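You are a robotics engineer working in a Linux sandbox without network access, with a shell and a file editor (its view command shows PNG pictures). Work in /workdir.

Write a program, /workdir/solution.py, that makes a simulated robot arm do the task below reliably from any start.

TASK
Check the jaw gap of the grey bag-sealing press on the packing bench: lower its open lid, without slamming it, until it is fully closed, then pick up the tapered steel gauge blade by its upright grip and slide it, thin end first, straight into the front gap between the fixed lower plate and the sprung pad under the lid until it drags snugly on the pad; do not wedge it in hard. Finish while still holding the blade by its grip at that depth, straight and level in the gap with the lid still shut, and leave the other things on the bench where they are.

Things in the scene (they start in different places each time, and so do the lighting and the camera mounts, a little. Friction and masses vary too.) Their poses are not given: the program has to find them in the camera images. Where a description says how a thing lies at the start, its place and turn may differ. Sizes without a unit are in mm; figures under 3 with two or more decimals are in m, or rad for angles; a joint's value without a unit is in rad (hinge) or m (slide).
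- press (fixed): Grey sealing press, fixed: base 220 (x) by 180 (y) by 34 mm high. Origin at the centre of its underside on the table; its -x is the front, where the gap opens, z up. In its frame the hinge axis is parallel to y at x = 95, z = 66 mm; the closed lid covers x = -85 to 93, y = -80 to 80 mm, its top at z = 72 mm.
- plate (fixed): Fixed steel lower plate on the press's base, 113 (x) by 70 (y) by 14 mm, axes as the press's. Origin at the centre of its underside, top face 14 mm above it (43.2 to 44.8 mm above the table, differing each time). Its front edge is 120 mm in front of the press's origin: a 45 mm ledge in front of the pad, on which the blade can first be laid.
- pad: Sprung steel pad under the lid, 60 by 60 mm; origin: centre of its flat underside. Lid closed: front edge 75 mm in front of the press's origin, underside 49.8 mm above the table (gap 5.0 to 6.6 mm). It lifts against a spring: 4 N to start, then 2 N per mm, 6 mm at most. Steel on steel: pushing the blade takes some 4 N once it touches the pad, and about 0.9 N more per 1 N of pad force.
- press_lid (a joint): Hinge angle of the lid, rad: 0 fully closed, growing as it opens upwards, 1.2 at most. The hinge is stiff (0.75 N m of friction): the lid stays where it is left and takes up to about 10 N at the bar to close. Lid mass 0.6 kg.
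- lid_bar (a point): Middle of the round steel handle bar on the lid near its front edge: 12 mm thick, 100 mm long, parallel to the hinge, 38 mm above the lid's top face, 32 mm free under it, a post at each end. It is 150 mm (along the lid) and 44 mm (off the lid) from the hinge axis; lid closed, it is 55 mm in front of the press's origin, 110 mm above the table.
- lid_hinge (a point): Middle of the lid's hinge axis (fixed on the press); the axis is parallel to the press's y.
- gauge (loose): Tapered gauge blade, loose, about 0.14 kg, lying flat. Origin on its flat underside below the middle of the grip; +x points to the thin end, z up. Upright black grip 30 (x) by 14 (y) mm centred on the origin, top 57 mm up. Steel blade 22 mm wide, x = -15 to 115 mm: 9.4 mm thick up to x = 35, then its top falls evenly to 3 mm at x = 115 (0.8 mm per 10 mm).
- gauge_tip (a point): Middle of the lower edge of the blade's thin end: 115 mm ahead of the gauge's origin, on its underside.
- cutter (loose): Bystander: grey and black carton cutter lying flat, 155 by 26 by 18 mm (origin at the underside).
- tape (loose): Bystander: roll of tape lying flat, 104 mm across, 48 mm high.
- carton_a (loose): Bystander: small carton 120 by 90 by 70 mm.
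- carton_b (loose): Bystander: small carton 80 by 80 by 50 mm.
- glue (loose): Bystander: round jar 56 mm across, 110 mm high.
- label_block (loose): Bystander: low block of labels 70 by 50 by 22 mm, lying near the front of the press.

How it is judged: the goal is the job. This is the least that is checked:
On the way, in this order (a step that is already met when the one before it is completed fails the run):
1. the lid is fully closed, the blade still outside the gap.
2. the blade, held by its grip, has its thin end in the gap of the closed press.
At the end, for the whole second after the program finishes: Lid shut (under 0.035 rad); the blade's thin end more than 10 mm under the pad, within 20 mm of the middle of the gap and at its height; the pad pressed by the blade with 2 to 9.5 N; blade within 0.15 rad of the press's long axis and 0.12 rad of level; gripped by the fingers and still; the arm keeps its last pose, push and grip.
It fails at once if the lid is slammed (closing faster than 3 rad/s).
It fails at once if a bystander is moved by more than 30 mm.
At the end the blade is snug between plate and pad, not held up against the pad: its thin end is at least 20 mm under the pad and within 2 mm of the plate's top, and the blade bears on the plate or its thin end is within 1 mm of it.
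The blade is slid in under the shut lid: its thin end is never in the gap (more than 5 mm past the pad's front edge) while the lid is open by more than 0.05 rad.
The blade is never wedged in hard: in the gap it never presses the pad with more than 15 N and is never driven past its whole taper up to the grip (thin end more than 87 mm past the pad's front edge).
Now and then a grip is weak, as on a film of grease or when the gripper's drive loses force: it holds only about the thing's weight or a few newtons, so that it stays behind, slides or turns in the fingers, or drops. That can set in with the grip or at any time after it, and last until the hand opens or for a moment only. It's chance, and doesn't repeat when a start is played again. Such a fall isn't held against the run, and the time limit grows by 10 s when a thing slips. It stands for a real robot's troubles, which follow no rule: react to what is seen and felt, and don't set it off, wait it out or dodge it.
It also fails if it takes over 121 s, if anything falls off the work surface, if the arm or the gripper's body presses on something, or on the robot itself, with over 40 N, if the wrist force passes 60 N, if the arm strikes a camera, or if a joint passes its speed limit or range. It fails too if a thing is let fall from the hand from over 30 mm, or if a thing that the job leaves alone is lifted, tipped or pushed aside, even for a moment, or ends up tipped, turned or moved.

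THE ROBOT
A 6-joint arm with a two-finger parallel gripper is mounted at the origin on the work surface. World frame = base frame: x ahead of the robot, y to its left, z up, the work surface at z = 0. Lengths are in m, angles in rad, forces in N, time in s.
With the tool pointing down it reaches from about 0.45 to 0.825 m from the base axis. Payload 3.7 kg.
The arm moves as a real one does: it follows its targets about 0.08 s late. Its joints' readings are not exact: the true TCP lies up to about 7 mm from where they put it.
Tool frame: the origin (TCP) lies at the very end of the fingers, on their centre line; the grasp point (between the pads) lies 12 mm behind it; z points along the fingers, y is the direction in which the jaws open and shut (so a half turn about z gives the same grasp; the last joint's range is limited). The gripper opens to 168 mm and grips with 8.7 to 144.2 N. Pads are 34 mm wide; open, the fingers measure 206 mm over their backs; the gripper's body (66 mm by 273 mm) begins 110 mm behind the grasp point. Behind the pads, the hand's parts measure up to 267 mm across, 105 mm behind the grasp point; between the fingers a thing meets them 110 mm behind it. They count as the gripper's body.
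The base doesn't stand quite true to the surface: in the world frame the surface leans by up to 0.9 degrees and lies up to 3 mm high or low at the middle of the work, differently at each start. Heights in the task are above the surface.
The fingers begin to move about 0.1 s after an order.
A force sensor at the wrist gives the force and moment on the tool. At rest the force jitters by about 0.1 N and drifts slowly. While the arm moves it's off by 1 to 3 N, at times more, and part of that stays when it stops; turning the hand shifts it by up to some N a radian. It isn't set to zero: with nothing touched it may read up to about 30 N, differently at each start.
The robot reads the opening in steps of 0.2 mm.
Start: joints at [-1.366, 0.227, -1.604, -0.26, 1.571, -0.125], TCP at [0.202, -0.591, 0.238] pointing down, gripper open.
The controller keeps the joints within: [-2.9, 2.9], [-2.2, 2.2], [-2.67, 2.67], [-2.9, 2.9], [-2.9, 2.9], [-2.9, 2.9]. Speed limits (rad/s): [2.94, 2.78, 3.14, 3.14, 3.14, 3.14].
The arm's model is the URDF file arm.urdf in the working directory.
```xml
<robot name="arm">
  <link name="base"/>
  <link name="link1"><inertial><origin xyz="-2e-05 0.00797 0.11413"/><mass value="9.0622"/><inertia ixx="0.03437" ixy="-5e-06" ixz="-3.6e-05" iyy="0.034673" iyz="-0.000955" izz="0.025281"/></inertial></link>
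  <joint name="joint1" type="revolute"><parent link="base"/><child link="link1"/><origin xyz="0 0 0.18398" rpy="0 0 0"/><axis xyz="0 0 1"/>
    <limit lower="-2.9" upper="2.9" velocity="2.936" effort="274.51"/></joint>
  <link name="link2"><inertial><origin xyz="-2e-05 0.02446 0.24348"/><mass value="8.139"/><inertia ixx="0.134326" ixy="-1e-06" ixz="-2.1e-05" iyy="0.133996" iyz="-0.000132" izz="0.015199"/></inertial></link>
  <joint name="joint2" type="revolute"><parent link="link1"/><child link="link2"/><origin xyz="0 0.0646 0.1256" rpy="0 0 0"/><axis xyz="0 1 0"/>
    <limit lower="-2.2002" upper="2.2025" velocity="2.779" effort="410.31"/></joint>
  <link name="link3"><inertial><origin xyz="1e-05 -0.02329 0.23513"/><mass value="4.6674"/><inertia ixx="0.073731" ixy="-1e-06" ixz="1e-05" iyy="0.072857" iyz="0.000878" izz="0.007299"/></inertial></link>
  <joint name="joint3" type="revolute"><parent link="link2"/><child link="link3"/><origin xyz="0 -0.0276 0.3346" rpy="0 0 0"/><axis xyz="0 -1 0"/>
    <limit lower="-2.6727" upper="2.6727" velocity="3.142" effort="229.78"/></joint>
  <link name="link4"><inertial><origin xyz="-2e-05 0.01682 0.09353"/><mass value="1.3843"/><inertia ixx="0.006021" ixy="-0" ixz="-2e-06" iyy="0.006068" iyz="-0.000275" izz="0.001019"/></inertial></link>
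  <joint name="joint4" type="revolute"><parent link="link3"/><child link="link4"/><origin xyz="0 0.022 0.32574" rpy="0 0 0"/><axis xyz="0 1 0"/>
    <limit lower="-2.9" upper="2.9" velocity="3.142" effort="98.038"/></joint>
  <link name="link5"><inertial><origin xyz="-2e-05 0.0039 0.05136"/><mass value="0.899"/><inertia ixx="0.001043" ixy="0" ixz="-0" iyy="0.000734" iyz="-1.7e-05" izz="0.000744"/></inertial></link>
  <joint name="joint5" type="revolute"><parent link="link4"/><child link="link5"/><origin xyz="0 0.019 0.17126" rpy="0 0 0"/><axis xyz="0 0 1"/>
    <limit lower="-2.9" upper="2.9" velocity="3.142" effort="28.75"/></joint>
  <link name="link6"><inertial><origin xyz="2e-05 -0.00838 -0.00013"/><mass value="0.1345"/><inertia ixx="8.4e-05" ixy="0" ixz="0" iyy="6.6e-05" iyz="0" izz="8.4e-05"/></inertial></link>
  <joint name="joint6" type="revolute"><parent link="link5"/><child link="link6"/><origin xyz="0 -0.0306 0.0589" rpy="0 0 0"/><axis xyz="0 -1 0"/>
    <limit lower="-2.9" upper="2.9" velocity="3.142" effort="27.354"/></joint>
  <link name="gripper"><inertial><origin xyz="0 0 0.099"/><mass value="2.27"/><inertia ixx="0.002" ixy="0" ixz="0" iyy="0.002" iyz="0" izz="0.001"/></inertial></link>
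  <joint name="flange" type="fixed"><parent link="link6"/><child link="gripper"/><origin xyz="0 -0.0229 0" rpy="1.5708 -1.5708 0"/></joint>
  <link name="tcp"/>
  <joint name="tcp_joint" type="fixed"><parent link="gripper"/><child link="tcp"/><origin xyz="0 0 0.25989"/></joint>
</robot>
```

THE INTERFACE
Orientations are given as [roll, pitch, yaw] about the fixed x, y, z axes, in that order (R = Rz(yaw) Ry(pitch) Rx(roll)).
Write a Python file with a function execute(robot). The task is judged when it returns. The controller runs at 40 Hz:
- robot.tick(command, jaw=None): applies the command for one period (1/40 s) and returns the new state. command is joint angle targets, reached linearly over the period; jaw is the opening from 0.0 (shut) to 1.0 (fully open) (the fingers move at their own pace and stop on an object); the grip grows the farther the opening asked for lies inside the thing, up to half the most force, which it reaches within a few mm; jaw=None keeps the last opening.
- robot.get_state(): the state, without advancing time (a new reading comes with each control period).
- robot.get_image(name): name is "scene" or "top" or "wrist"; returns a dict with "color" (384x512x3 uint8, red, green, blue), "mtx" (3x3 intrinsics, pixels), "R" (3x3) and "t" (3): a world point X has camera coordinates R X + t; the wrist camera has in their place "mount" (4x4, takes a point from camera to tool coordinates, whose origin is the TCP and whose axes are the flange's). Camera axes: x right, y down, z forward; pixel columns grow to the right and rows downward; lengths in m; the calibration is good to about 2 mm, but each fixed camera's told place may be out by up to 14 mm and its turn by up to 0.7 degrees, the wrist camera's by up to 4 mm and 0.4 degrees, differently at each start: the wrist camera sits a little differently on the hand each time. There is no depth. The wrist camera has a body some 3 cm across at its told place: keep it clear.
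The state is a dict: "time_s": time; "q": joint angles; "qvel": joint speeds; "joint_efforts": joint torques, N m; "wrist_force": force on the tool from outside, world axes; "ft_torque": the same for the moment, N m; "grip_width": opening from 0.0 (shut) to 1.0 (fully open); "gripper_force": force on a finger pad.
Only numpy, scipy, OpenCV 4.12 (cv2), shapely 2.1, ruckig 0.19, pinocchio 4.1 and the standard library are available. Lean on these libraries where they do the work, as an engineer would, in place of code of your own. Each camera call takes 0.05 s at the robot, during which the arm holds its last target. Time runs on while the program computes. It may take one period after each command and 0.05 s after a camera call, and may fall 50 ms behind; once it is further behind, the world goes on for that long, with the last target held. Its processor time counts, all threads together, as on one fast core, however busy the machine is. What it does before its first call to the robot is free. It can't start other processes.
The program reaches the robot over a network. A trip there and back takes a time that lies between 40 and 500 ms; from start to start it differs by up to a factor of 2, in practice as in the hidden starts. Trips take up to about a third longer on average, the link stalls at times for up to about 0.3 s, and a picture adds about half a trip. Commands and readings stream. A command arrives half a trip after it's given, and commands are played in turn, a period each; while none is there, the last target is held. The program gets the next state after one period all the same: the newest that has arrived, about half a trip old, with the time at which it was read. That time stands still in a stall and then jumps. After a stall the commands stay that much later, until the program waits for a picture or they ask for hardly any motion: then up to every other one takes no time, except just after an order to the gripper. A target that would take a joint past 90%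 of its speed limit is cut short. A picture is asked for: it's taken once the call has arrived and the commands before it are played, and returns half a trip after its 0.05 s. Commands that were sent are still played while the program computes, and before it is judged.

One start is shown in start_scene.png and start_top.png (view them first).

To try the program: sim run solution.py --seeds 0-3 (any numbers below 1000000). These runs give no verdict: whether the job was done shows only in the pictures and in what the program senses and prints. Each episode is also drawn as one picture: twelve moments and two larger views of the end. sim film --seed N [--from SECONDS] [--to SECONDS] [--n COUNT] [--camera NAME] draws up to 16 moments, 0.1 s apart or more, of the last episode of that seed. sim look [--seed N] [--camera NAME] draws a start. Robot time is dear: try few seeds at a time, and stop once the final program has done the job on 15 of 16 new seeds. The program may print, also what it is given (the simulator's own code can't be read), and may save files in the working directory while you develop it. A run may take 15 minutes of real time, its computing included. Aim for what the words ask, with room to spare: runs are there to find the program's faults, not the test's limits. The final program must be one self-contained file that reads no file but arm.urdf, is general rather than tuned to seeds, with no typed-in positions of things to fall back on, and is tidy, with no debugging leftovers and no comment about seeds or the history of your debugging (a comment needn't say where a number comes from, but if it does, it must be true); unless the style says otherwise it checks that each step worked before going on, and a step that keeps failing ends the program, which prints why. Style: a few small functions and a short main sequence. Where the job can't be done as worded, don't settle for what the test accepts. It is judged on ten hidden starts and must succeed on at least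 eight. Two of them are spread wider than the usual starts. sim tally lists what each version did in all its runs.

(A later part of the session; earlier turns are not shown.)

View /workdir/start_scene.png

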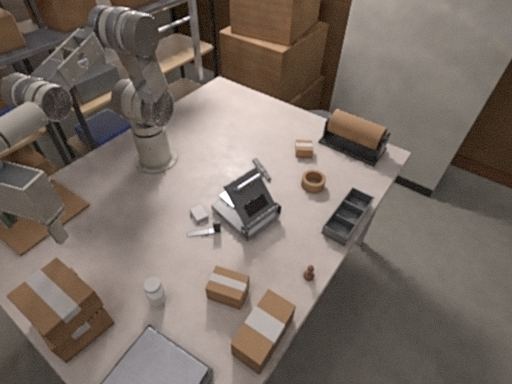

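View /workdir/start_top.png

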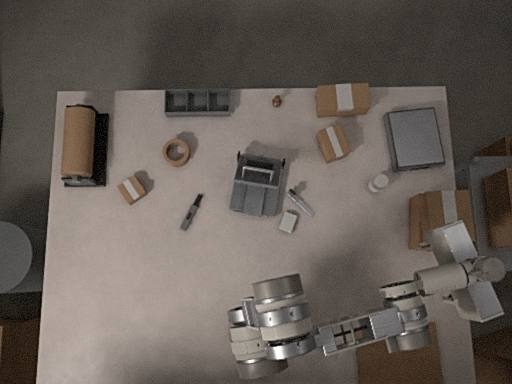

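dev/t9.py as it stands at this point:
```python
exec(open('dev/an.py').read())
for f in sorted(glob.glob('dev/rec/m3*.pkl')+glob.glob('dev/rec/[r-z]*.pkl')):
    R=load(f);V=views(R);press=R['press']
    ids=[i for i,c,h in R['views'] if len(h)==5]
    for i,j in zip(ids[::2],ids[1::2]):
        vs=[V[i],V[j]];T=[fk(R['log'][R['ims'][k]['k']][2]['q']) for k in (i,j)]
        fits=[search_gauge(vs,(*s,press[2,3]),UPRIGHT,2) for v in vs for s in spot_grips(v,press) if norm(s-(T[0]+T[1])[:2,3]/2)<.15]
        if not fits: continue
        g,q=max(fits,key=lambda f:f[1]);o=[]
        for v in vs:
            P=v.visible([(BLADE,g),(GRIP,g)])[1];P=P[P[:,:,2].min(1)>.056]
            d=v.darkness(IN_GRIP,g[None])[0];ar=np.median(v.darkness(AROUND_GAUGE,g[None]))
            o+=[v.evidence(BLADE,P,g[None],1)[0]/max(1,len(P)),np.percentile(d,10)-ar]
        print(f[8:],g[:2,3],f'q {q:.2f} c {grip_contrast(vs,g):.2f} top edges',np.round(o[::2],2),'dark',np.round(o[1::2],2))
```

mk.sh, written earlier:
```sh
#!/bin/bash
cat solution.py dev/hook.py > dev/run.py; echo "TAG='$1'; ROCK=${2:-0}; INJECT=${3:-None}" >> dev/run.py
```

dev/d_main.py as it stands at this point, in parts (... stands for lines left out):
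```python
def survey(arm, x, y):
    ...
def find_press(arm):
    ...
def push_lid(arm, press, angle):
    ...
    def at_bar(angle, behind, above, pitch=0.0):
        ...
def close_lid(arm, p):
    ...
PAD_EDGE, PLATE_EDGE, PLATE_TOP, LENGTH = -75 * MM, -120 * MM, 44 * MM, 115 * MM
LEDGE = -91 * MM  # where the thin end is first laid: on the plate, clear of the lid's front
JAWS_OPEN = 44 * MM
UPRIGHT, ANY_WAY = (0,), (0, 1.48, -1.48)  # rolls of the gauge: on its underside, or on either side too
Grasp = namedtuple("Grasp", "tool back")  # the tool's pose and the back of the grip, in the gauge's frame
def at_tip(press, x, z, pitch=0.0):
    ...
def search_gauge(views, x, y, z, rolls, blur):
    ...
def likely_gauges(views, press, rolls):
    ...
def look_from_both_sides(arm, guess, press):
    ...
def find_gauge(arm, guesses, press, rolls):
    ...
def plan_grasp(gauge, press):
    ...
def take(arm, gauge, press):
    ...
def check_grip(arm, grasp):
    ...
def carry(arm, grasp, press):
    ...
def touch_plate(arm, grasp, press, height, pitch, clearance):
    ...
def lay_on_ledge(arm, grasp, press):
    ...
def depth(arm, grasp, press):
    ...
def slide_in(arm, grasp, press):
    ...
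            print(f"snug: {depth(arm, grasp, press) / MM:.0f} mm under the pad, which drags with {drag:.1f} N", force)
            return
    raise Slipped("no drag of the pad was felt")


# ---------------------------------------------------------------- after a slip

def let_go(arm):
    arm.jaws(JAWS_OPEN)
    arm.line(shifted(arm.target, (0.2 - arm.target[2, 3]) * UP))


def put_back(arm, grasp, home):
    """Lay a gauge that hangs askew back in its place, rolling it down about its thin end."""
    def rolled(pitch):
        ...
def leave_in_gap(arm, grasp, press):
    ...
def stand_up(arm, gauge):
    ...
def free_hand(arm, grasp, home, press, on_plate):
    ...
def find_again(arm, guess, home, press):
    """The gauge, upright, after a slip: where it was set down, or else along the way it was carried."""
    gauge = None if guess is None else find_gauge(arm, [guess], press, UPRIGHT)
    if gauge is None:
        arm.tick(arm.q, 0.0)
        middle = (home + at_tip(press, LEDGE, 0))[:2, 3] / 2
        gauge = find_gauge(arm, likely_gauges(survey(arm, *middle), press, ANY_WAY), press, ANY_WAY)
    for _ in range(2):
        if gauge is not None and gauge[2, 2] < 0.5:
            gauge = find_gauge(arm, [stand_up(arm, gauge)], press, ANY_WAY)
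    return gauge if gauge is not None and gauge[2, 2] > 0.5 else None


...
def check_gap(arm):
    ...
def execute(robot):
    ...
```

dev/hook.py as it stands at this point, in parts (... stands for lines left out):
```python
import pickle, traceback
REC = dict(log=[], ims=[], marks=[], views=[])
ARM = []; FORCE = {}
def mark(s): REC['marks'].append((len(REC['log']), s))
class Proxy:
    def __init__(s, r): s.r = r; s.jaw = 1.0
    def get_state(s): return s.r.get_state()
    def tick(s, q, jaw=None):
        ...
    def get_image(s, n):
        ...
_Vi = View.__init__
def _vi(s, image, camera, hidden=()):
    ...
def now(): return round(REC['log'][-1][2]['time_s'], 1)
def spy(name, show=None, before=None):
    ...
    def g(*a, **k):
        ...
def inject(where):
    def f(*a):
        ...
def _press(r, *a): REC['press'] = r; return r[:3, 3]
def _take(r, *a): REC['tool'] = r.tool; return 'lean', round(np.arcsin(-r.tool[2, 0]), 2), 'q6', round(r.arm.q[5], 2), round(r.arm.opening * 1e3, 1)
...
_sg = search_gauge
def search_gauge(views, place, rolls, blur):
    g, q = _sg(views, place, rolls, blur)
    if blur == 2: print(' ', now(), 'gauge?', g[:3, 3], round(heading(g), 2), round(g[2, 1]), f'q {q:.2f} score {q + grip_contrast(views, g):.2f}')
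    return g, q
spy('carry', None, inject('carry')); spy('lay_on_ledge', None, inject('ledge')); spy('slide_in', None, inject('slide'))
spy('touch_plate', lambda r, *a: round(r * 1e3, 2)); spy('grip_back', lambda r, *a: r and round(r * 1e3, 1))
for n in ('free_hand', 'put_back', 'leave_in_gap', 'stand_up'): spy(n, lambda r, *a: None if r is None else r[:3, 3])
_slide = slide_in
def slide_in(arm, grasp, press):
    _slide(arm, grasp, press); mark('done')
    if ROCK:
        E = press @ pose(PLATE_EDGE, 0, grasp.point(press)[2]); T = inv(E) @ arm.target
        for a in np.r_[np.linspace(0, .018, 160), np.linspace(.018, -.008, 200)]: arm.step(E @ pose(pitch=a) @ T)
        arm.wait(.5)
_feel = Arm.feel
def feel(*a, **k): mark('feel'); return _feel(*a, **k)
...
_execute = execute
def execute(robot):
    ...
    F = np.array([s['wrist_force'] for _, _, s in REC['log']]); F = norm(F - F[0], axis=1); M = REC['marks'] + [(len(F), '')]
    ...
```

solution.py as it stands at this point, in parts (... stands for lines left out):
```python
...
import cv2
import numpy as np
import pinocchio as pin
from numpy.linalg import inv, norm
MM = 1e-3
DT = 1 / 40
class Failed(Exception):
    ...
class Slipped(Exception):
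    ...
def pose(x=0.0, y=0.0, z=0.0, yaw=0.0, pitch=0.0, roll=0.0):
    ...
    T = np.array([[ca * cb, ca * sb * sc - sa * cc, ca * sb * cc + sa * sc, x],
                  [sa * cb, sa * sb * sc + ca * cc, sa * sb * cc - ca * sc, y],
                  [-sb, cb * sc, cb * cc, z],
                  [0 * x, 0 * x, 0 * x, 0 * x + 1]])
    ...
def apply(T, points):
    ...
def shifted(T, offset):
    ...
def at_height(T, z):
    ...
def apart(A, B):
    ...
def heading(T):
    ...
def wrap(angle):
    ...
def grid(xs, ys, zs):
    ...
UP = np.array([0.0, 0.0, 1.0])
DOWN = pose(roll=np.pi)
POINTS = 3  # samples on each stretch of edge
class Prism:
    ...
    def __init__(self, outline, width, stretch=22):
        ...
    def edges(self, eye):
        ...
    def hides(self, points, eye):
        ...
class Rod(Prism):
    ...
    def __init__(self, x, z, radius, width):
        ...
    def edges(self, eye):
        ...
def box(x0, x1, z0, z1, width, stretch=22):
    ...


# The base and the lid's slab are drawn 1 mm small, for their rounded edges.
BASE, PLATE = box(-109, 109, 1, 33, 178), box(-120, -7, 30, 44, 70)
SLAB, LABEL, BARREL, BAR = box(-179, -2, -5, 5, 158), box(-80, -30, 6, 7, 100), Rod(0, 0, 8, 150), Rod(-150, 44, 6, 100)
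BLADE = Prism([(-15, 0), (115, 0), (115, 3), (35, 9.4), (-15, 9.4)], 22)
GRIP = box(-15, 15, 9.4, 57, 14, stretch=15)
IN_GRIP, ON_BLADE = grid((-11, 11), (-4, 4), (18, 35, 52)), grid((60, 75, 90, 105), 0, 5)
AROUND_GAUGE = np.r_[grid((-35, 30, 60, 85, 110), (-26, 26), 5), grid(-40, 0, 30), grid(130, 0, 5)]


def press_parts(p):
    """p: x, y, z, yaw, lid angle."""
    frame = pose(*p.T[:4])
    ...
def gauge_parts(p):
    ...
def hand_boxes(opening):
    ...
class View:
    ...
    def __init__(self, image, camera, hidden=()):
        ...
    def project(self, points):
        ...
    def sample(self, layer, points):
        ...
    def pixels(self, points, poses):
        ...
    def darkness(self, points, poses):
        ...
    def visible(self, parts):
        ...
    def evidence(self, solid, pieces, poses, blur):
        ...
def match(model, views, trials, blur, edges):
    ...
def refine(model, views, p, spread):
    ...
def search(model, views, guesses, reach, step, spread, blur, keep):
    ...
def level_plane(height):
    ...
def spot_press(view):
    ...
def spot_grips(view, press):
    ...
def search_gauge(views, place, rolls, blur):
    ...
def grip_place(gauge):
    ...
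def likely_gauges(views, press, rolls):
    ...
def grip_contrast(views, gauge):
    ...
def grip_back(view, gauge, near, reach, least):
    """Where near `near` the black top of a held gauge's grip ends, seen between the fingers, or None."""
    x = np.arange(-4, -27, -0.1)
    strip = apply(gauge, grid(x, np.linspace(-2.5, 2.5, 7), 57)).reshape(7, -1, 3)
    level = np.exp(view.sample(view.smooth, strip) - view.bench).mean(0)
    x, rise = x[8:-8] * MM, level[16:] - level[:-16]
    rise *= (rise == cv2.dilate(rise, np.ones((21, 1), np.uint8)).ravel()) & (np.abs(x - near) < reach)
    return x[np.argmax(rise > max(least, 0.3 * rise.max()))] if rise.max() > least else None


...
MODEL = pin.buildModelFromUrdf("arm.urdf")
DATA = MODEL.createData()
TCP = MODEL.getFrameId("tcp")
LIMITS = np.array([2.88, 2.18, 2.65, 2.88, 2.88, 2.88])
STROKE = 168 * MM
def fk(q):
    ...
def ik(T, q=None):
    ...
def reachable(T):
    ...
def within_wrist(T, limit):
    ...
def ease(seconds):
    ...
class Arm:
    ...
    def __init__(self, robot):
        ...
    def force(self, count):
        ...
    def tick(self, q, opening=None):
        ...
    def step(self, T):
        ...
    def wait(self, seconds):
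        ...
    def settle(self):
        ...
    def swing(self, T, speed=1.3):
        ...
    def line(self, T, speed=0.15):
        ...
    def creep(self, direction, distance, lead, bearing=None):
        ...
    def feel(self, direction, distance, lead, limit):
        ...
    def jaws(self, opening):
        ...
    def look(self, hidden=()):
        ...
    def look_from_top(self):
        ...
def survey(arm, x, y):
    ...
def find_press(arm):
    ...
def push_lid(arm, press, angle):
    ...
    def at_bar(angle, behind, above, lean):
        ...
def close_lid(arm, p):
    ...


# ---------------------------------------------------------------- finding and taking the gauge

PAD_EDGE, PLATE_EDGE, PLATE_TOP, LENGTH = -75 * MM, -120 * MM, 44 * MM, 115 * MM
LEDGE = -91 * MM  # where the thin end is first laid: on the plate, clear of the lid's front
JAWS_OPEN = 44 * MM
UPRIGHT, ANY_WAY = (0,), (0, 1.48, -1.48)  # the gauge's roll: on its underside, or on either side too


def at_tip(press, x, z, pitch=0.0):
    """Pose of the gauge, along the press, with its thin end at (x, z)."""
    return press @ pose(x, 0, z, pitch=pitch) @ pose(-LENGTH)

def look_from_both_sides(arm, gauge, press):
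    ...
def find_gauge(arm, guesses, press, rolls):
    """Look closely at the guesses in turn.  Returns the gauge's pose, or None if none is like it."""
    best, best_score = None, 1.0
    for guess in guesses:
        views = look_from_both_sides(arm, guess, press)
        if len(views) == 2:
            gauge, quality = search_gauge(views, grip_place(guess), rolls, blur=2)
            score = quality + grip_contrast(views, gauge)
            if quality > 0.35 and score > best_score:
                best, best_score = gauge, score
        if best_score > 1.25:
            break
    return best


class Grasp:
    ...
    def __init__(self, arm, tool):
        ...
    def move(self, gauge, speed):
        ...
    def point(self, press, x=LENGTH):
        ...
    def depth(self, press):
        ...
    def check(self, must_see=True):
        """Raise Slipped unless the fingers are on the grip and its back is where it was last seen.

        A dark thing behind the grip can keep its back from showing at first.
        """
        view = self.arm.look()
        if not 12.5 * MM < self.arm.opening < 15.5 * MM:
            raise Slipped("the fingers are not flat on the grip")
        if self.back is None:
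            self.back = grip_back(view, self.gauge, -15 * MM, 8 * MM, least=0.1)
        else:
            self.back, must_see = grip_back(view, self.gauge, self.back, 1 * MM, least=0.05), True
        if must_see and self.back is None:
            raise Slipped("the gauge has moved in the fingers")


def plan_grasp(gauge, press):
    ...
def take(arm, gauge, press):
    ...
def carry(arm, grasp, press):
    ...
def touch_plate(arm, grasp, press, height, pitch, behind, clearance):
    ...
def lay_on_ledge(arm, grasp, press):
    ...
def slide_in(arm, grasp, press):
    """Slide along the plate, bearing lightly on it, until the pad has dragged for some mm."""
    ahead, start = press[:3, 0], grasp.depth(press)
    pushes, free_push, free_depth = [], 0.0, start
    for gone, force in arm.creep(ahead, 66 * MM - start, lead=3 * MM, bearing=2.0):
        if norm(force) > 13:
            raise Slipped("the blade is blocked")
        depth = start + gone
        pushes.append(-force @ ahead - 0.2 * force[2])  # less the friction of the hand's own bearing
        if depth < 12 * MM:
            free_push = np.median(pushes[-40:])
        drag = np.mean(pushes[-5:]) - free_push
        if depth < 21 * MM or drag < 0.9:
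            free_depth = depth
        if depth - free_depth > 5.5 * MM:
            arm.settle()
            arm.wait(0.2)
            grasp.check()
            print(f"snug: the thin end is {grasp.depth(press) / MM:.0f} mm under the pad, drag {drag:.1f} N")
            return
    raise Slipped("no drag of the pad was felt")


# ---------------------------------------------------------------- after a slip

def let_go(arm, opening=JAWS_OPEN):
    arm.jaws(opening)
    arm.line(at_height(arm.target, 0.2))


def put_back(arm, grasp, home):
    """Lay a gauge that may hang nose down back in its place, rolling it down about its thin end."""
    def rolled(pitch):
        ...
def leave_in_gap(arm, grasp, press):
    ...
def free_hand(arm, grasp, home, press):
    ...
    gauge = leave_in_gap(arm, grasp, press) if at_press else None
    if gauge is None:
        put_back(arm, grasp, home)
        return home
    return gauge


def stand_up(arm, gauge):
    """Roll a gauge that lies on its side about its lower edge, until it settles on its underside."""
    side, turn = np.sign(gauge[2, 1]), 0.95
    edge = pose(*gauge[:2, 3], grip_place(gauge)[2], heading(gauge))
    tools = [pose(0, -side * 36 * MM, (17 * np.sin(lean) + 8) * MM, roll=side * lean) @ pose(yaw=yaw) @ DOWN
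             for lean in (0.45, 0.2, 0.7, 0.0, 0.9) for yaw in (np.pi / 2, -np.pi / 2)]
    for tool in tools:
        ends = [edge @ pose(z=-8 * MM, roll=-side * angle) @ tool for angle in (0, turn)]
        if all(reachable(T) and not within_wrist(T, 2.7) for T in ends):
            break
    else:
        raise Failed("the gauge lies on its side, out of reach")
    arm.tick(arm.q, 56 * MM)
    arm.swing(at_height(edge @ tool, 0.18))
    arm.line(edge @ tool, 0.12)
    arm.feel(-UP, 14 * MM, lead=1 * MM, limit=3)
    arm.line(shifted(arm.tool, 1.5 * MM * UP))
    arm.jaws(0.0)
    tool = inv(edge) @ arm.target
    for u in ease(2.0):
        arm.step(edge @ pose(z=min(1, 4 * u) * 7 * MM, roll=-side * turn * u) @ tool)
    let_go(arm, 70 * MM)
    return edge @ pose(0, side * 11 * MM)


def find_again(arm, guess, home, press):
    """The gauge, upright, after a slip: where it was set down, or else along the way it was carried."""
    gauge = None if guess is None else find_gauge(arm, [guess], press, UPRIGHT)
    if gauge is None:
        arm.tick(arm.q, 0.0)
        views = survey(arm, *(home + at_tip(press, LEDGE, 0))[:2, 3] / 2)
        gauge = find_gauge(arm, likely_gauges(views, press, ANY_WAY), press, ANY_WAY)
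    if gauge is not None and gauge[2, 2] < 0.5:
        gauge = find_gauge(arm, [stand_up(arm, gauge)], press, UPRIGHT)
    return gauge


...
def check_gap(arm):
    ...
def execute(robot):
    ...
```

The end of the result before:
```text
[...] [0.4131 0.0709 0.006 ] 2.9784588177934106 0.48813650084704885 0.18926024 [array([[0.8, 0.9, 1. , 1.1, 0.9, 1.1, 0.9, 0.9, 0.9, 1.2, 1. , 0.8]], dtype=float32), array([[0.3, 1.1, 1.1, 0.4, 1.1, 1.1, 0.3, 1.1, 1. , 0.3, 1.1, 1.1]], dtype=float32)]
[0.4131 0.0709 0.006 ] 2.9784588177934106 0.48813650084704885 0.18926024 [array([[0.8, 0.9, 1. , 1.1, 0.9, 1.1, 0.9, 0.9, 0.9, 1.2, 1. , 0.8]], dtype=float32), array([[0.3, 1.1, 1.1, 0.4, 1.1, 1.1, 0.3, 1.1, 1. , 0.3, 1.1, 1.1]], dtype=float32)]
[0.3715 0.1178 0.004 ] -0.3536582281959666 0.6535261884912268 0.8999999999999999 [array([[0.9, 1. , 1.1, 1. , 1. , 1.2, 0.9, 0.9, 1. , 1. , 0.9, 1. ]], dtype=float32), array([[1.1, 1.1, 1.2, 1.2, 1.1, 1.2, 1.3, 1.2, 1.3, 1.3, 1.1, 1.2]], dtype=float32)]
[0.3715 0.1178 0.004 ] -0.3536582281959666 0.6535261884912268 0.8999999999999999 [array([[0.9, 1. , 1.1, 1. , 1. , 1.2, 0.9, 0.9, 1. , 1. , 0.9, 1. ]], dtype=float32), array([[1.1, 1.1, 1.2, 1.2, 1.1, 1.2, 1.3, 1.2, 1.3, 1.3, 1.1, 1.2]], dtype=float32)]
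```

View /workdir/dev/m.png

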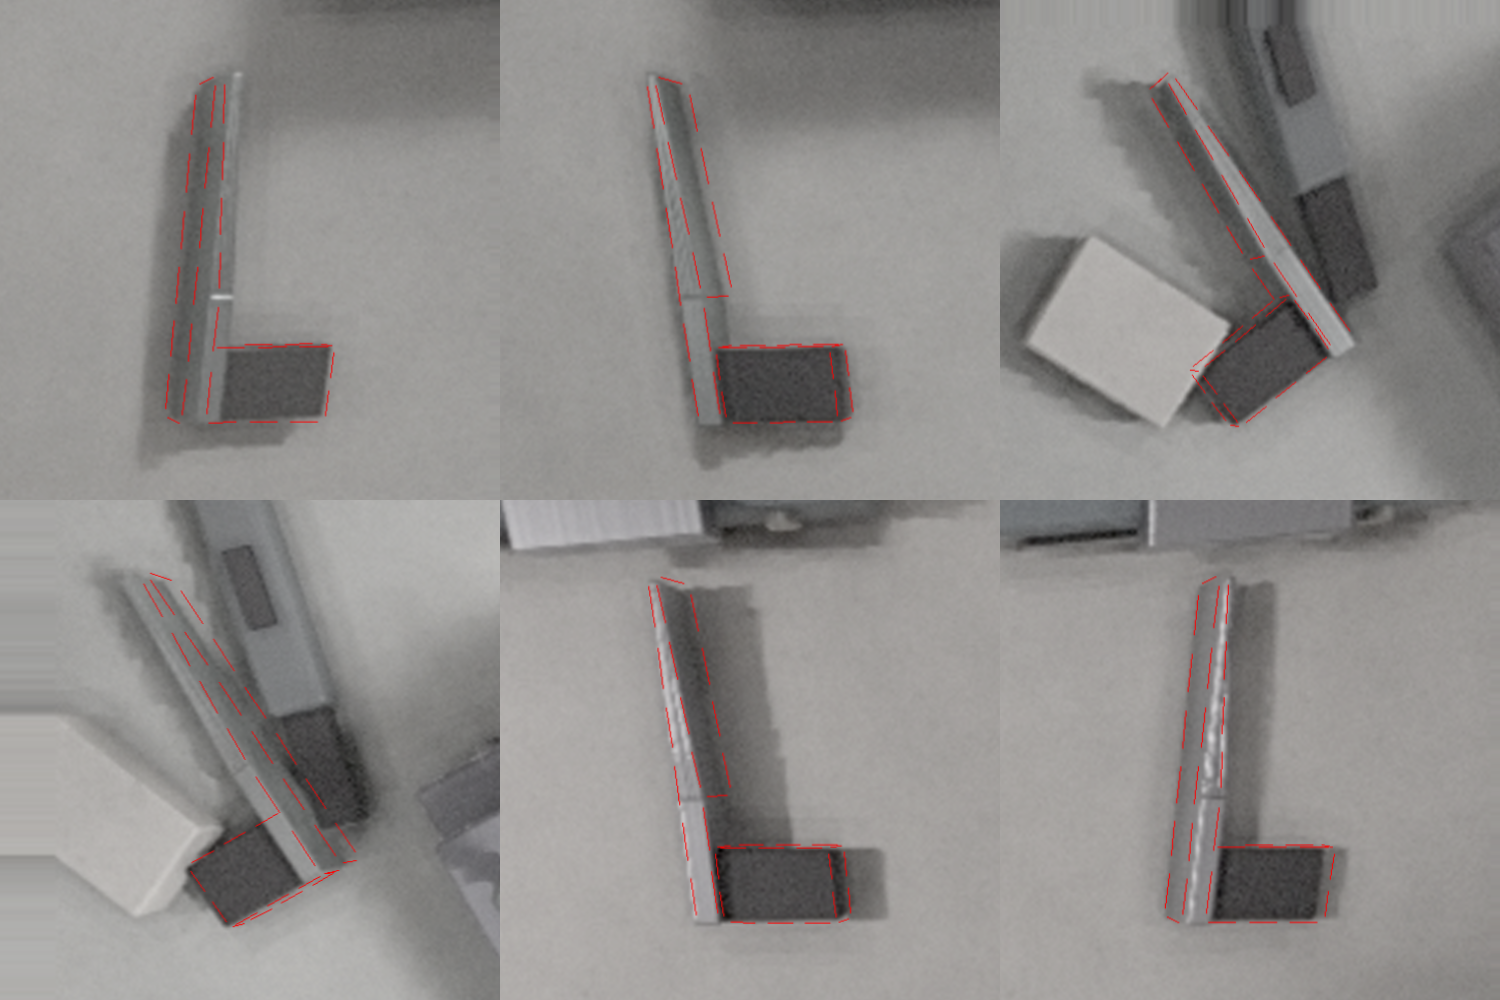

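```bash
cd /workdir; sed -i 's/(18, 35, 52))/(26, 39, 52))/; s/(0, 1.48, -1.48)/(0, 1.52, -1.52)/' solution.py; OMP_NUM_THREADS=1 python3 dev/t9.py | cut -c1-60; dev/mk.sh i1 0 "('carry',2.6,.3,24)"; sim run dev/run.py --seeds 16,18
```

```text
m3_02093.pkl [0.4605 0.2733] q 0.36 c -0.06 top edges [0.2  
m3_02093.pkl [ 0.5863 -0.3426] q 0.61 c 0.90 top edges [0.6 
m3_02107.pkl [ 0.495  -0.2654] q 0.39 c 0.02 top edges [0.06
m3_02107.pkl [0.6079 0.34  ] q 0.58 c 0.90 top edges [0.61 0
m3_03374.pkl [0.5113 0.2314] q 0.28 c -0.34 top edges [0.12 
m3_03374.pkl [ 0.6112 -0.1678] q 0.52 c 0.90 top edges [0.41
m3_03374.pkl [ 0.6076 -0.1688] q 0.54 c 0.90 top edges [0.39
r1_00937.pkl [ 0.463  -0.3007] q 0.65 c 0.90 top edges [0.26
r1_01065.pkl [0.4919 0.276 ] q 0.60 c 0.90 top edges [0.49 0
r1_01946.pkl [0.4583 0.212 ] q 0.61 c 0.90 top edges [0.56 0
r1_04202.pkl [0.3885 0.0971] q 0.41 c 0.45 top edges [0.24 0
seed 16: stopped at 121.01 s: out of time (121.01 s, 10.7 s of it while the program computed)
  peaks (forces smoothed over 0.04 s; joint_speed as a share of its limit): {'wrist_N': 28.57, 'joint_speed': 0.65}
  printed:
      7.1 find_press [ 0.603  0.027  0.002 -0.092  0.516]
      23.8 close_lid [ 0.602  0.026 -0.002]
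      32.1 gauge? [ 0.396 -0.206 -0.002] 1.33 0 q 0.55 score 1.40
      36.3 take ('lean', np.float64(0.1), 'q6', np.float64(-1.93), 13.6)
      36.7 grip_back -16.0
      38.2 grip_back -16.2
    42 s: the fingers are not flat on the grip; taking it again
      43.1 free_hand None
      56.1 gauge? [ 0.432 -0.186  0.009] 1.27 1 q 0.51 score 1.20
      62.9 gauge? [ 0.632  0.357 -0.002] -2.55 0 q 0.25 score 0.64
      69.6 gauge? [ 0.51   0.287 -0.002] -2.85 0 q 0.29 score -0.05
      75.4 gauge? [ 0.425  0.269 -0.002] 0.15 0 q 0.30 score -0.04
      86.4 stand_up [ 0.422 -0.183 -0.002]
      92.0 gauge? [ 0.467 -0.194 -0.002] 1.54 0 q 0.40 score 1.30
      95.8 take ('lean', np.float64(0.1), 'q6', np.float64(-2.05), 41.6)
    98 s: the fingers are not flat on the grip; taking it again
      99.4 free_hand [ 0.467 -0.194 -0.002]
      104.2 gauge? [ 0.489 -0.193 -0.002] 1.68 0 q 0.40 score 1.30
      108.3 take ('lean', np.float64(0.1), 'q6', np.float64(-2.16), 40.7)
    110 s: the fingers are not flat on the grip; taking it again
      111.9 free_hand [ 0.489 -0.193 -0.002]
      116.9 gauge? [ 0.51  -0.188 -0.002] 1.75 0 q 0.37 score 1.03
     "/workdir/dev/run.py", line 883, in g
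        r = f(*a, **k)
      File "/workdir/dev/run.py", line 658, in take
        arm.jaws(0.0)
        ~~~~~~~~^^^^^
      File "/workdir/dev/run.py", line 476, in jaws
        return self.wait(0.2)
               ~~~~~~~~~^^^^^
      File "/workdir/dev/run.py", line 414, in wait
        self.tick(self.q)
        ~~~~~~~~~^^^^^^^^
      File "/workdir/dev/run.py", line 404, in tick
        state = self.robot.tick(q, None if opening is None else opening / STROKE)
      File "/workdir/dev/run.py", line 870, in tick
        st = s.r.tick(q, jaw); REC['log'].append((np.array(q), jaw, st)); return st
    Over: ended
    
      F [('find_press', 9), ('feel', 19), ('free_hand', 9), ('feel', 12), ('take', 31), ('free_hand', 22), ('take', 27), ('free_hand', 19), ('take', 25)]
      low grip [36.05] [117.5667] 5 dev/rec/i1_02391.pkl
seed 18: ran (82.85 s, 3.94 s of it while the program computed)
  peaks (forces smoothed over 0.04 s; joint_speed as a share of its limit): {'wrist_N': 22.99, 'joint_speed': 0.53}
  printed:
      7.0 find_press [ 0.56  -0.026  0.004 -0.254  0.647]
      25.8 close_lid [ 0.559 -0.026 -0.003]
      33.3 gauge? [ 0.458  0.288 -0.003] 1.67 0 q 0.64 score 1.54
      37.5 take ('lean', np.float64(0.24), 'q6', np.float64(-1.13), 13.9)
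      37.9 grip_back -15.8
      39.4 grip_back None
    39 s: the gauge has moved in the fingers; taking it again
      43.1 put_back None
      43.1 free_hand [ 0.458  0.288 -0.003]
      48.6 gauge? [ 0.456  0.29  -0.003] 1.65 0 q 0.65 score 1.55
      52.8 take ('lean', np.float64(0.24), 'q6', np.float64(-1.11), 13.6)
      53.2 grip_back -15.8
      54.7 grip_back -15.8
      58.4 grip_back -15.8
      64.5 touch_plate 42.72
      67.9 touch_plate 42.35
      71.5 touch_plate 42.78
      81.3 grip_back -15.8
    snug: the thin end is 38 mm under the pad, drag 2.1 N
      F [('find_press', 15), ('feel', 23), ('put_back', 16)]
      low grip [37.4667] [41.3] 120 dev/rec/i1_01666.pkl
seed 16 drawn, picture: /workdir/pics/film_37_16.png
seed 18 drawn, picture: /workdir/pics/film_37_18.png
2 run
```

```bash
cd /workdir; sim film --seed 16 --from 81 --to 87 --n 12 --camera wrist;  python3 -c "
exec(open('dev/an.py').read())
R=load('dev/rec/i1_02391.pkl');a=[a for a,b in R['marks'] if b=='stand_up'][0];trace(R,a+120,a+450)
R=load('dev/rec/i1_01666.pkl');strip(R,(6,7,10,11),n=2);print([round(s['gripper_force']) for _,_,s in R['log'][R['ims'][6]['k']-15:R['ims'][7]['k']:2]])
"; ls -t pics | head -1
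```

View /workdir/dev/m2.png

```text
picture: /workdir/pics/part_1_16.png
[0, 0, 0, 72, 72, 72, 54, 26, 23, 23, 23, 23, 23, 23, 23, 23, 23, 23, 23, 23, 23, 23, 23, 23, 23, 23, 23, 23, 23]
part_1_16.png
```

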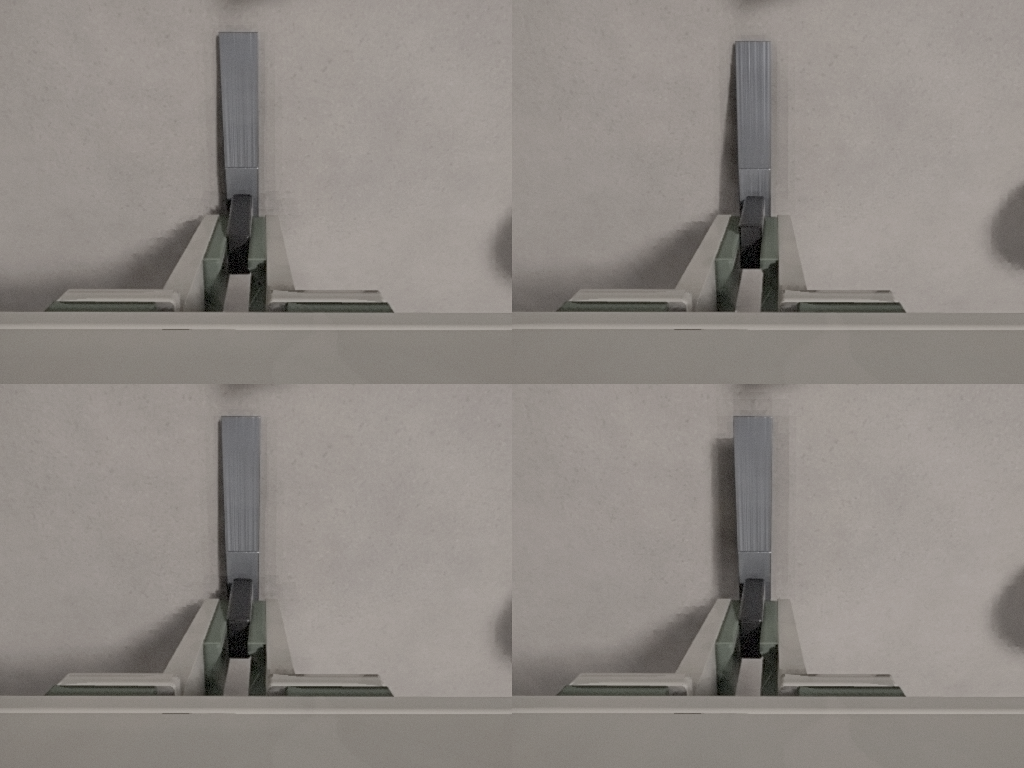

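View /workdir/pics/part_1_16.png

View /workdir/dev/m.png

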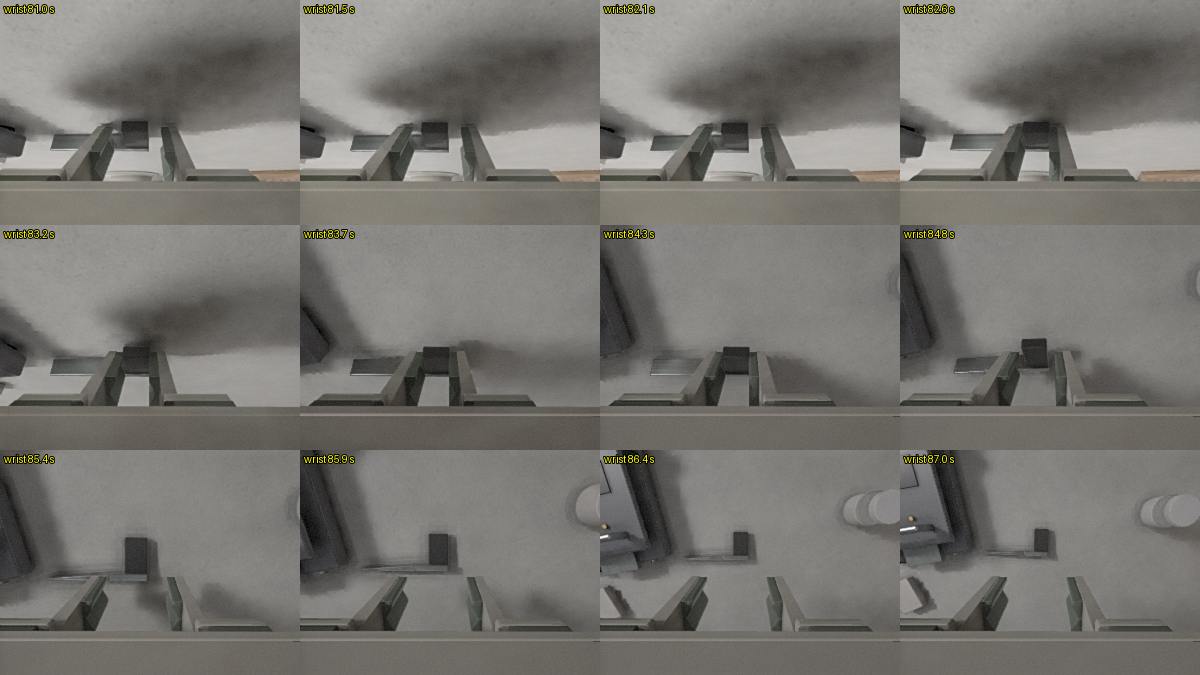

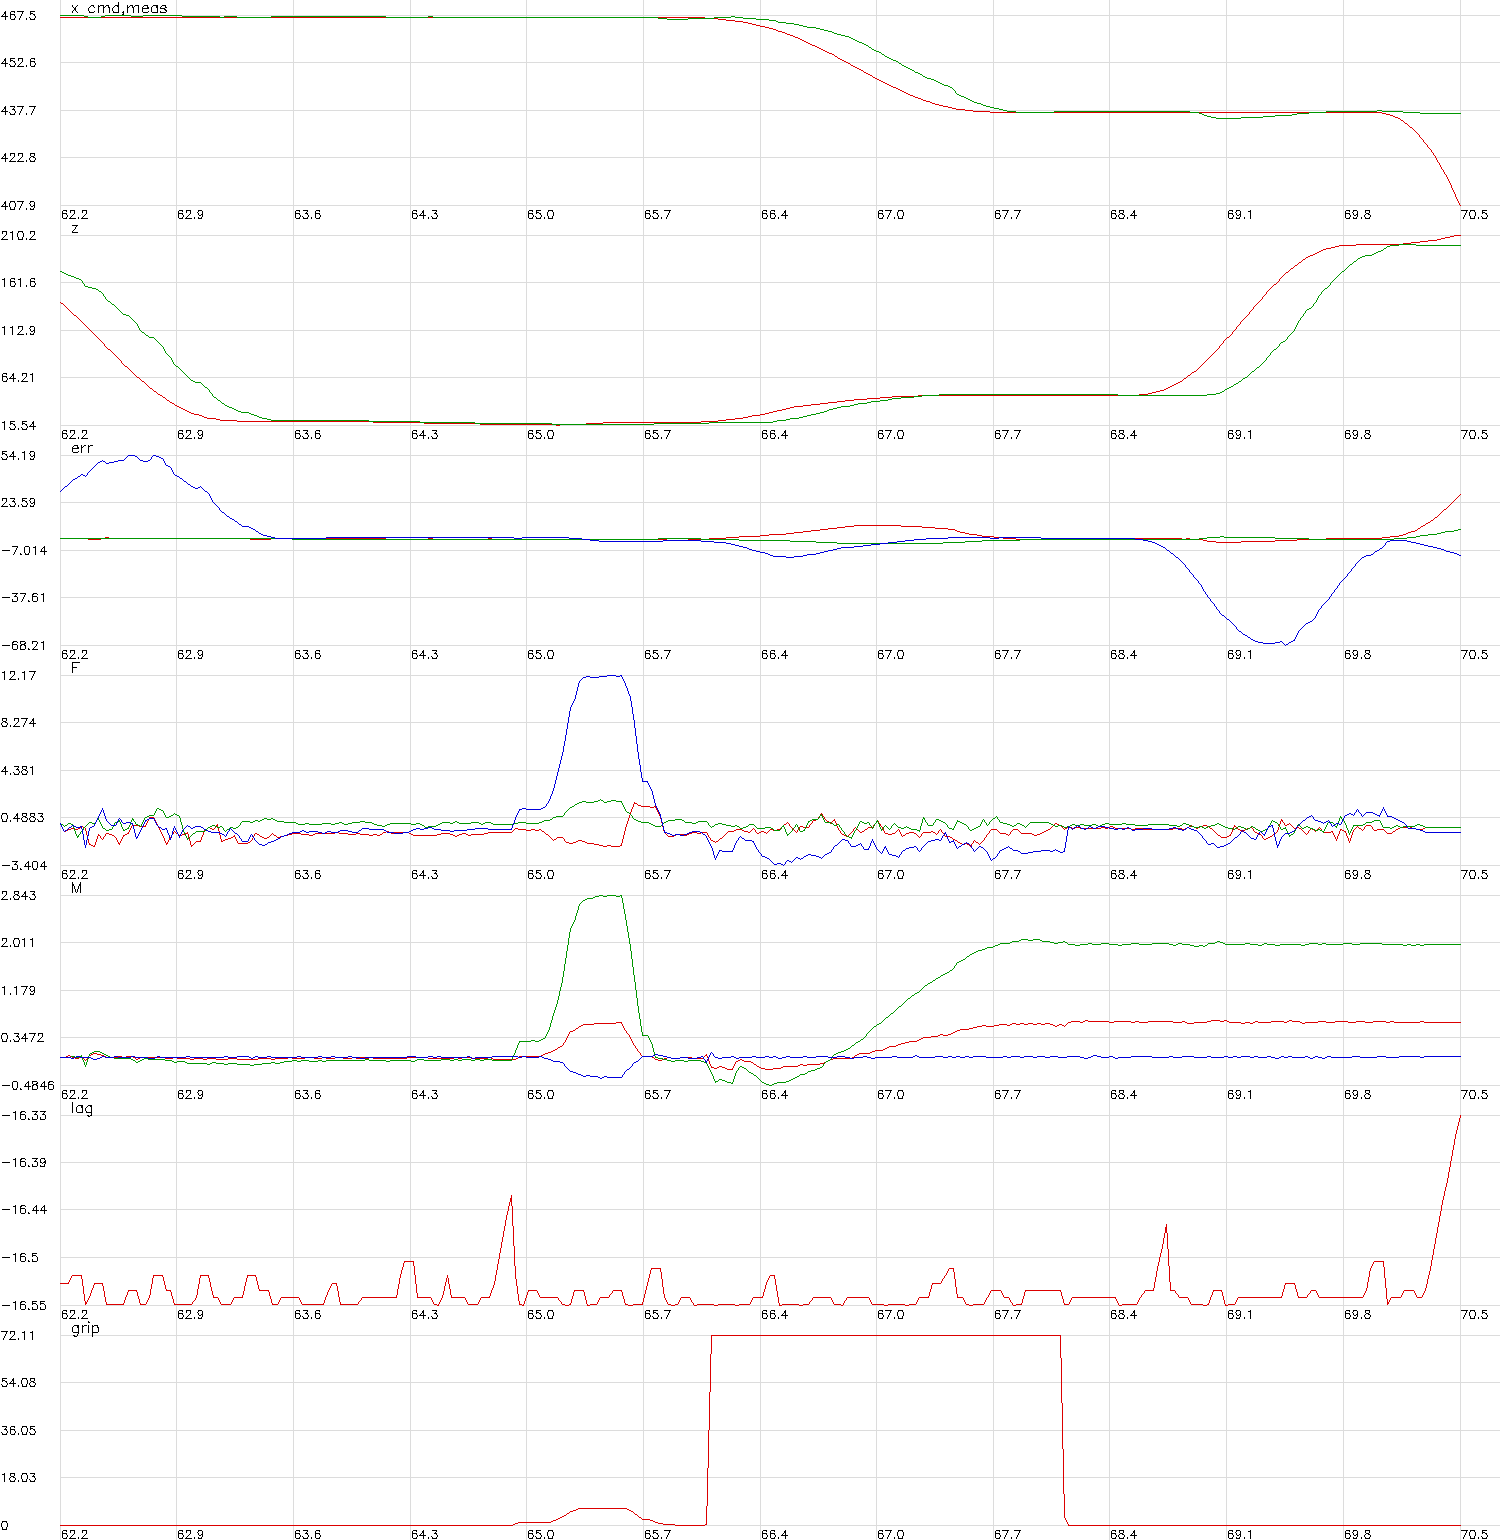

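```bash
cd /workdir; python3 - <<'E'
s=open('solution.py').read()
s=s.replace("np.sign(gauge[2, 1]), 0.95","np.sign(gauge[2, 1]), 1.42").replace("for lean in (0.45, 0.2, 0.7, 0.0, 0.9)","for lean in (0.7, 0.85, 0.55, 1.0, 0.4)")
s=s.replace("about its lower edge, until it settles on its underside.","about its lower edge, on to its underside.")
s=s.replace("best_score > 1.25","best_score > 1.15")
s=s.replace("find_gauge(arm, [guess], press, UPRIGHT)","find_gauge(arm, [guess], press, ANY_WAY)")
s=s.replace("""        gauge = find_gauge(arm, [stand_up(arm, gauge)], press, UPRIGHT)
""","""        gauge = find_gauge(arm, [stand_up(arm, gauge)], press, ANY_WAY)
    if gauge is not None and gauge[2, 2] < 0.5:
        raise Failed("the gauge fell over and does not stand up")
""")
s=s.replace("(17 * np.sin(lean) + 8) * MM","(17 * np.sin(lean) + 11) * MM").replace("arm.feel(-UP, 14 * MM","arm.feel(-UP, 17 * MM")
open('solution.py','w').write(s)
E
dev/mk.sh i1 0 "('carry',2.3,.3,24)"; sim run dev/run.py --seeds 7
```

```text
seed 7: stopped at 62.41 s: the arm or the gripper's body pressed on something with over 40 N (gripper body/arm wrist3 on press_lid_c3) (62.41 s, 7.77 s of it while the program computed)
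  peaks (forces smoothed over 0.04 s; joint_speed as a share of its limit): {'wrist_N': 40.2, 'joint_speed': 0.68}
  printed:
      6.5 find_press [ 0.607  0.096 -0.    -0.164  0.803]
      23.1 close_lid [ 0.609  0.096 -0.002]
      31.2 gauge? [ 0.581  0.342 -0.002] -2.7 0 q 0.55 score 1.40
      38.7 take ('lean', np.float64(0.1), 'q6', np.float64(2.83), 13.6)
      39.1 grip_back -22.5
      40.4 grip_back -22.5
    45 s: the fingers are not flat on the grip; taking it again
      46.0 free_hand None
      58.3 gauge? [0.612 0.331 0.009] -2.77 -1 q 0.64 score 1.54
    in g
        r = f(*a, **k)
      File "/workdir/dev/run.py", line 800, in stand_up
        arm.line(edge @ tool, 0.12)
        ~~~~~~~~^^^^^^^^^^^^^^^^^^^
      File "/workdir/dev/run.py", line 439, in line
        self.step(here)
        ~~~~~~~~~^^^^^^
      File "/workdir/dev/run.py", line 409, in step
        self.tick(ik(T, self.q))
        ~~~~~~~~~^^^^^^^^^^^^^^^
      File "/workdir/dev/run.py", line 404, in tick
        state = self.robot.tick(q, None if opening is None else opening / STROKE)
      File "/workdir/dev/run.py", line 872, in tick
        st = s.r.tick(q, jaw); REC['log'].append((np.array(q), jaw, st)); return st
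    Over: ended
    
      F [('feel', 20), ('take', 18), ('free_hand', 12), ('stand_up', 33)]
      low grip [31.8333] [59.6333] 2 dev/rec/i1_02291.pkl
seed 7 drawn, picture: /workdir/pics/film_38_7.png
1 run
```

```bash
cd /workdir; python3 - <<'E'
s=open('solution.py').read()
a=s.index("def stand_up");b=s.index("def find_again")
s=s[:a]+s[b:]
s=s.replace("""    if gauge is not None and gauge[2, 2] < 0.5:
        gauge = find_gauge(arm, [stand_up(arm, gauge)], press, ANY_WAY)
""","").replace("the gauge fell over and does not stand up","the gauge has fallen on its side, where its grip cannot be taken")
s=s.replace("def let_go(arm, opening=JAWS_OPEN):\n    arm.jaws(opening)","def let_go(arm):\n    arm.jaws(JAWS_OPEN)")
s=s.replace("x = np.arange(-4, -27, -0.1)","x = np.arange(-2, -29, -0.1)").replace("-15 * MM, 8 * MM, least","-15 * MM, 11 * MM, least")
s=s.replace("""        if depth - free_depth > 5.5 * MM:
""","""        if depth - free_depth > 12 * MM:
            raise Slipped("the blade is held up against the pad")
        if depth - free_depth > 5.5 * MM and force[2] > 0:
""")
open('solution.py','w').write(s)
s=open('dev/hook.py').read()
s=s.replace(", 'stand_up')",")")
s=s.replace("_slide(arm, grasp, press); mark('done')","""f0 = len(arm.history); _slide(arm, grasp, press); mark('done')
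    H = arm.history[f0:]; x = np.array([fk(s['q'])[:3, 3] @ press[:3, 0] for s in H]); k = np.argmax(x > x[-1] - np.ptp(x) + .001) - 10
    print('  end force', (arm.force(6) - np.mean([s['wrist_force'] for s in H[k - 6:k]], 0)) @ press[:3, :3], 'grip', round(arm.state['gripper_force']))""")
open('dev/hook.py','w').write(s)
E
dev/mk.sh v1; sim run dev/run.py --seeds 100-107 | grep -v "touch_plate\|drawn"
```

```text
seed 100: ran (82.22 s, 5.77 s of it while the program computed)
  peaks (forces smoothed over 0.04 s; joint_speed as a share of its limit): {'wrist_N': 24.69, 'joint_speed': 0.64}
  printed:
      7.0 find_press [ 0.56   0.077 -0.002 -0.282  0.754]
      24.1 close_lid [ 0.559  0.077 -0.005]
      32.5 gauge? [ 0.567  0.325 -0.005] -2.51 0 q 0.45 score 1.14
      37.3 gauge? [ 0.498 -0.311 -0.005] -2.92 0 q 0.22 score 0.06
      43.9 gauge? [ 0.436 -0.314 -0.005] 0.01 0 q 0.21 score -0.05
      49.1 gauge? [ 0.494  0.466 -0.005] -0.58 0 q 0.15 score 0.27
      54.3 take ('lean', np.float64(0.17), 'q6', np.float64(2.84), 13.6)
      54.7 grip_back -14.2
      56.0 grip_back -14.2
      60.8 grip_back -14.5
      80.7 grip_back -14.4
    snug: the thin end is 30 mm under the pad, drag 1.5 N
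      end force [-2.876 -0.028  4.711] grip 72
      F [('find_press', 11), ('feel', 25)]
      low grip [49.7917] [49.7917] 1 dev/rec/v1_01333.pkl
seed 101: ran (105.19 s, 4.71 s of it while the program computed)
  peaks (forces smoothed over 0.04 s; joint_speed as a share of its limit): {'wrist_N': 21.37, 'joint_speed': 0.54}
  printed:
      7.1 find_press [ 0.576  0.019 -0.002  0.058  0.84 ]
      28.1 close_lid [ 0.576  0.018 -0.006]
      35.2 gauge? [ 0.485  0.215 -0.006] 0.28 0 q 0.66 score 1.55
      39.3 take ('lean', np.float64(0.17), 'q6', np.float64(-0.0), 13.6)
      39.9 grip_back -13.5
      41.6 grip_back -13.5
      45.4 grip_back -13.5
    56 s: the blade does not bear on the plate; taking it again
      66.1 leave_in_gap [0.411 0.009 0.038]
      66.1 free_hand [0.411 0.009 0.038]
      71.4 gauge? [0.413 0.006 0.038] 0.04 0 q 0.66 score 1.56
      75.7 take ('lean', np.float64(0.17), 'q6', np.float64(-0.19), 13.6)
      76.3 grip_back -13.7
      103.5 grip_back -13.7
    snug: the thin end is 34 mm under the pad, drag 1.9 N
      end force [-3.879 -0.176  7.014] grip 72
      F [('find_press', 11), ('feel', 22)]
      low grip [35.9917] [64.55] 691 dev/rec/v1_01786.pkl
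seed 102: ran (69.7 s, 4.8 s of it while the program computed)
  peaks (forces smoothed over 0.04 s; joint_speed as a share of its limit): {'wrist_N': 28.74, 'joint_speed': 0.56}
  printed:
      7.4 find_press [ 0.603  0.092 -0.007 -0.126  0.854]
      25.3 close_lid [ 0.602  0.093 -0.005]
      33.8 gauge? [ 0.394 -0.278 -0.005] -0.81 0 q 0.61 score 1.51
      38.1 take ('lean', np.float64(0.1), 'q6', np.float64(0.03), 13.9)
      38.6 grip_back -9.9
      40.4 grip_back -9.9
      44.3 grip_back -9.9
      68.1 grip_back -9.9
    snug: the thin end is 37 mm under the pad, drag 2.2 N
      end force [-2.719  0.047  1.674] grip 72
      F [('close_lid', 9), ('feel', 28)]
      low grip [34.6583] [34.6583] 1 dev/rec/v1_02063.pkl
seed 103: ran (36.38 s, 4.72 s of it while the program computed)
  peaks (forces smoothed over 0.04 s; joint_speed as a share of its limit): {'wrist_N': 27.76, 'joint_speed': 0.47}
  printed:
      6.9 find_press [ 0.509  0.021 -0.001  0.215  0.744]
      26.8 close_lid [ 0.51   0.022 -0.007]
      34.7 gauge? [ 0.407  0.347 -0.007] 1.33 0 q 0.54 score 1.44
    stopped: no grasp reaches both the gauge and the gap
      F [('feel', 27)]
      low grip [] [] 0 dev/rec/v1_03629.pkl
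seed 104: ran (77.13 s, 5.07 s of it while the program computed)
  peaks (forces smoothed over 0.04 s; joint_speed as a share of its limit): {'wrist_N': 25.36, 'joint_speed': 0.52}
  printed:
      7.0 find_press [ 0.605  0.088 -0.003 -0.229  0.747]
      23.7 close_lid [ 0.605  0.089 -0.004]
      30.8 gauge? [ 0.474 -0.298 -0.004] -0.63 0 q 0.64 score 1.54
      34.6 take ('lean', np.float64(0.1), 'q6', np.float64(-0.06), 13.9)
      35.1 grip_back -13.2
      36.5 grip_back None
    37 s: the gauge has moved in the fingers; taking it again
      40.3 put_back None
      40.3 free_hand [ 0.474 -0.298 -0.004]
      45.0 gauge? [ 0.477 -0.298 -0.004] -0.63 0 q 0.66 score 1.56
      49.5 take ('lean', np.float64(0.1), 'q6', np.float64(-0.06), 13.6)
      49.9 grip_back -13.2
      51.2 grip_back -13.2
      54.8 grip_back -13.2
      75.6 grip_back -13.2
    snug: the thin end is 41 mm under the pad, drag 2.0 N
      end force [-2.368  0.015  1.391] grip 72
      F [('feel', 24), ('put_back', 24)]
      low grip [34.4083] [38.4417] 121 dev/rec/v1_01366.pkl
seed 105: ran (68.21 s, 4.56 s of it while the program computed)
  peaks (forces smoothed over 0.04 s; joint_speed as a share of its limit): {'wrist_N': 18.03, 'joint_speed': 0.58}
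  printed:
      6.5 find_press [ 0.644  0.068 -0.001  0.007  0.725]
      24.0 close_lid [ 0.643  0.068 -0.002]
      32.5 gauge? [ 0.457 -0.343 -0.002] -1.85 0 q 0.61 score 1.51
      37.0 take ('lean', np.float64(0.1), 'q6', np.float64(1.03), 13.9)
      37.5 grip_back -15.9
      38.9 grip_back -15.9
      42.8 grip_back -16.1
      66.7 grip_back -16.1
    snug: the thin end is 38 mm under the pad, drag 2.3 N
      end force [-2.339 -0.101  1.343] grip 72
      low grip [] [] 0 dev/rec/v1_03167.pkl
seed 106: ran (73.29 s, 4.38 s of it while the program computed)
  peaks (forces smoothed over 0.04 s; joint_speed as a share of its limit): {'wrist_N': 21.13, 'joint_speed': 0.62}
  printed:
      6.6 find_press [ 0.604  0.009  0.002 -0.026  0.598]
      26.4 close_lid [ 0.604  0.008 -0.004]
      35.1 gauge? [ 0.568 -0.179 -0.004] -2.48 0 q 0.56 score 1.35
      40.0 take ('lean', np.float64(0.1), 'q6', np.float64(2.0), 13.9)
      40.4 grip_back -15.6
      42.2 grip_back -15.6
      46.9 grip_back -15.6
      71.7 grip_back -15.6
    snug: the thin end is 48 mm under the pad, drag 2.0 N
      end force [-2.627 -0.06   3.325] grip 72
      F [('feel', 22)]
      low grip [35.9083] [35.9083] 1 dev/rec/v1_00135.pkl
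seed 107: ran (84.01 s, 5.03 s of it while the program computed)
  peaks (forces smoothed over 0.04 s; joint_speed as a share of its limit): {'wrist_N': 32.7, 'joint_speed': 0.54}
  printed:
      6.7 find_press [ 0.585  0.039 -0.007  0.143  0.588]
      23.0 close_lid [ 0.585  0.038 -0.005]
      31.2 gauge? [ 0.459 -0.258 -0.005] -1.36 0 q 0.58 score 1.48
      35.9 take ('lean', np.float64(0.17), 'q6', np.float64(0.64), 13.9)
      36.4 grip_back -15.3
      38.2 grip_back None
    38 s: the gauge has moved in the fingers; taking it again
      42.1 put_back None
      42.1 free_hand [ 0.459 -0.258 -0.005]
      47.3 gauge? [ 0.463 -0.261 -0.005] -1.37 0 q 0.60 score 1.50
      51.5 take ('lean', np.float64(0.17), 'q6', np.float64(0.65), 13.6)
      52.0 grip_back -15.3
      53.6 grip_back -15.3
      57.0 grip_back -15.3
      82.4 grip_back -15.3
    snug: the thin end is 46 mm under the pad, drag 1.8 N
      end force [-2.116  0.112  1.087] grip 72
      F [('feel', 32), ('put_back', 29), ('grip_back', 10)]
      low grip [31.825] [40.2417] 142 dev/rec/v1_01809.pkl
8 run
```

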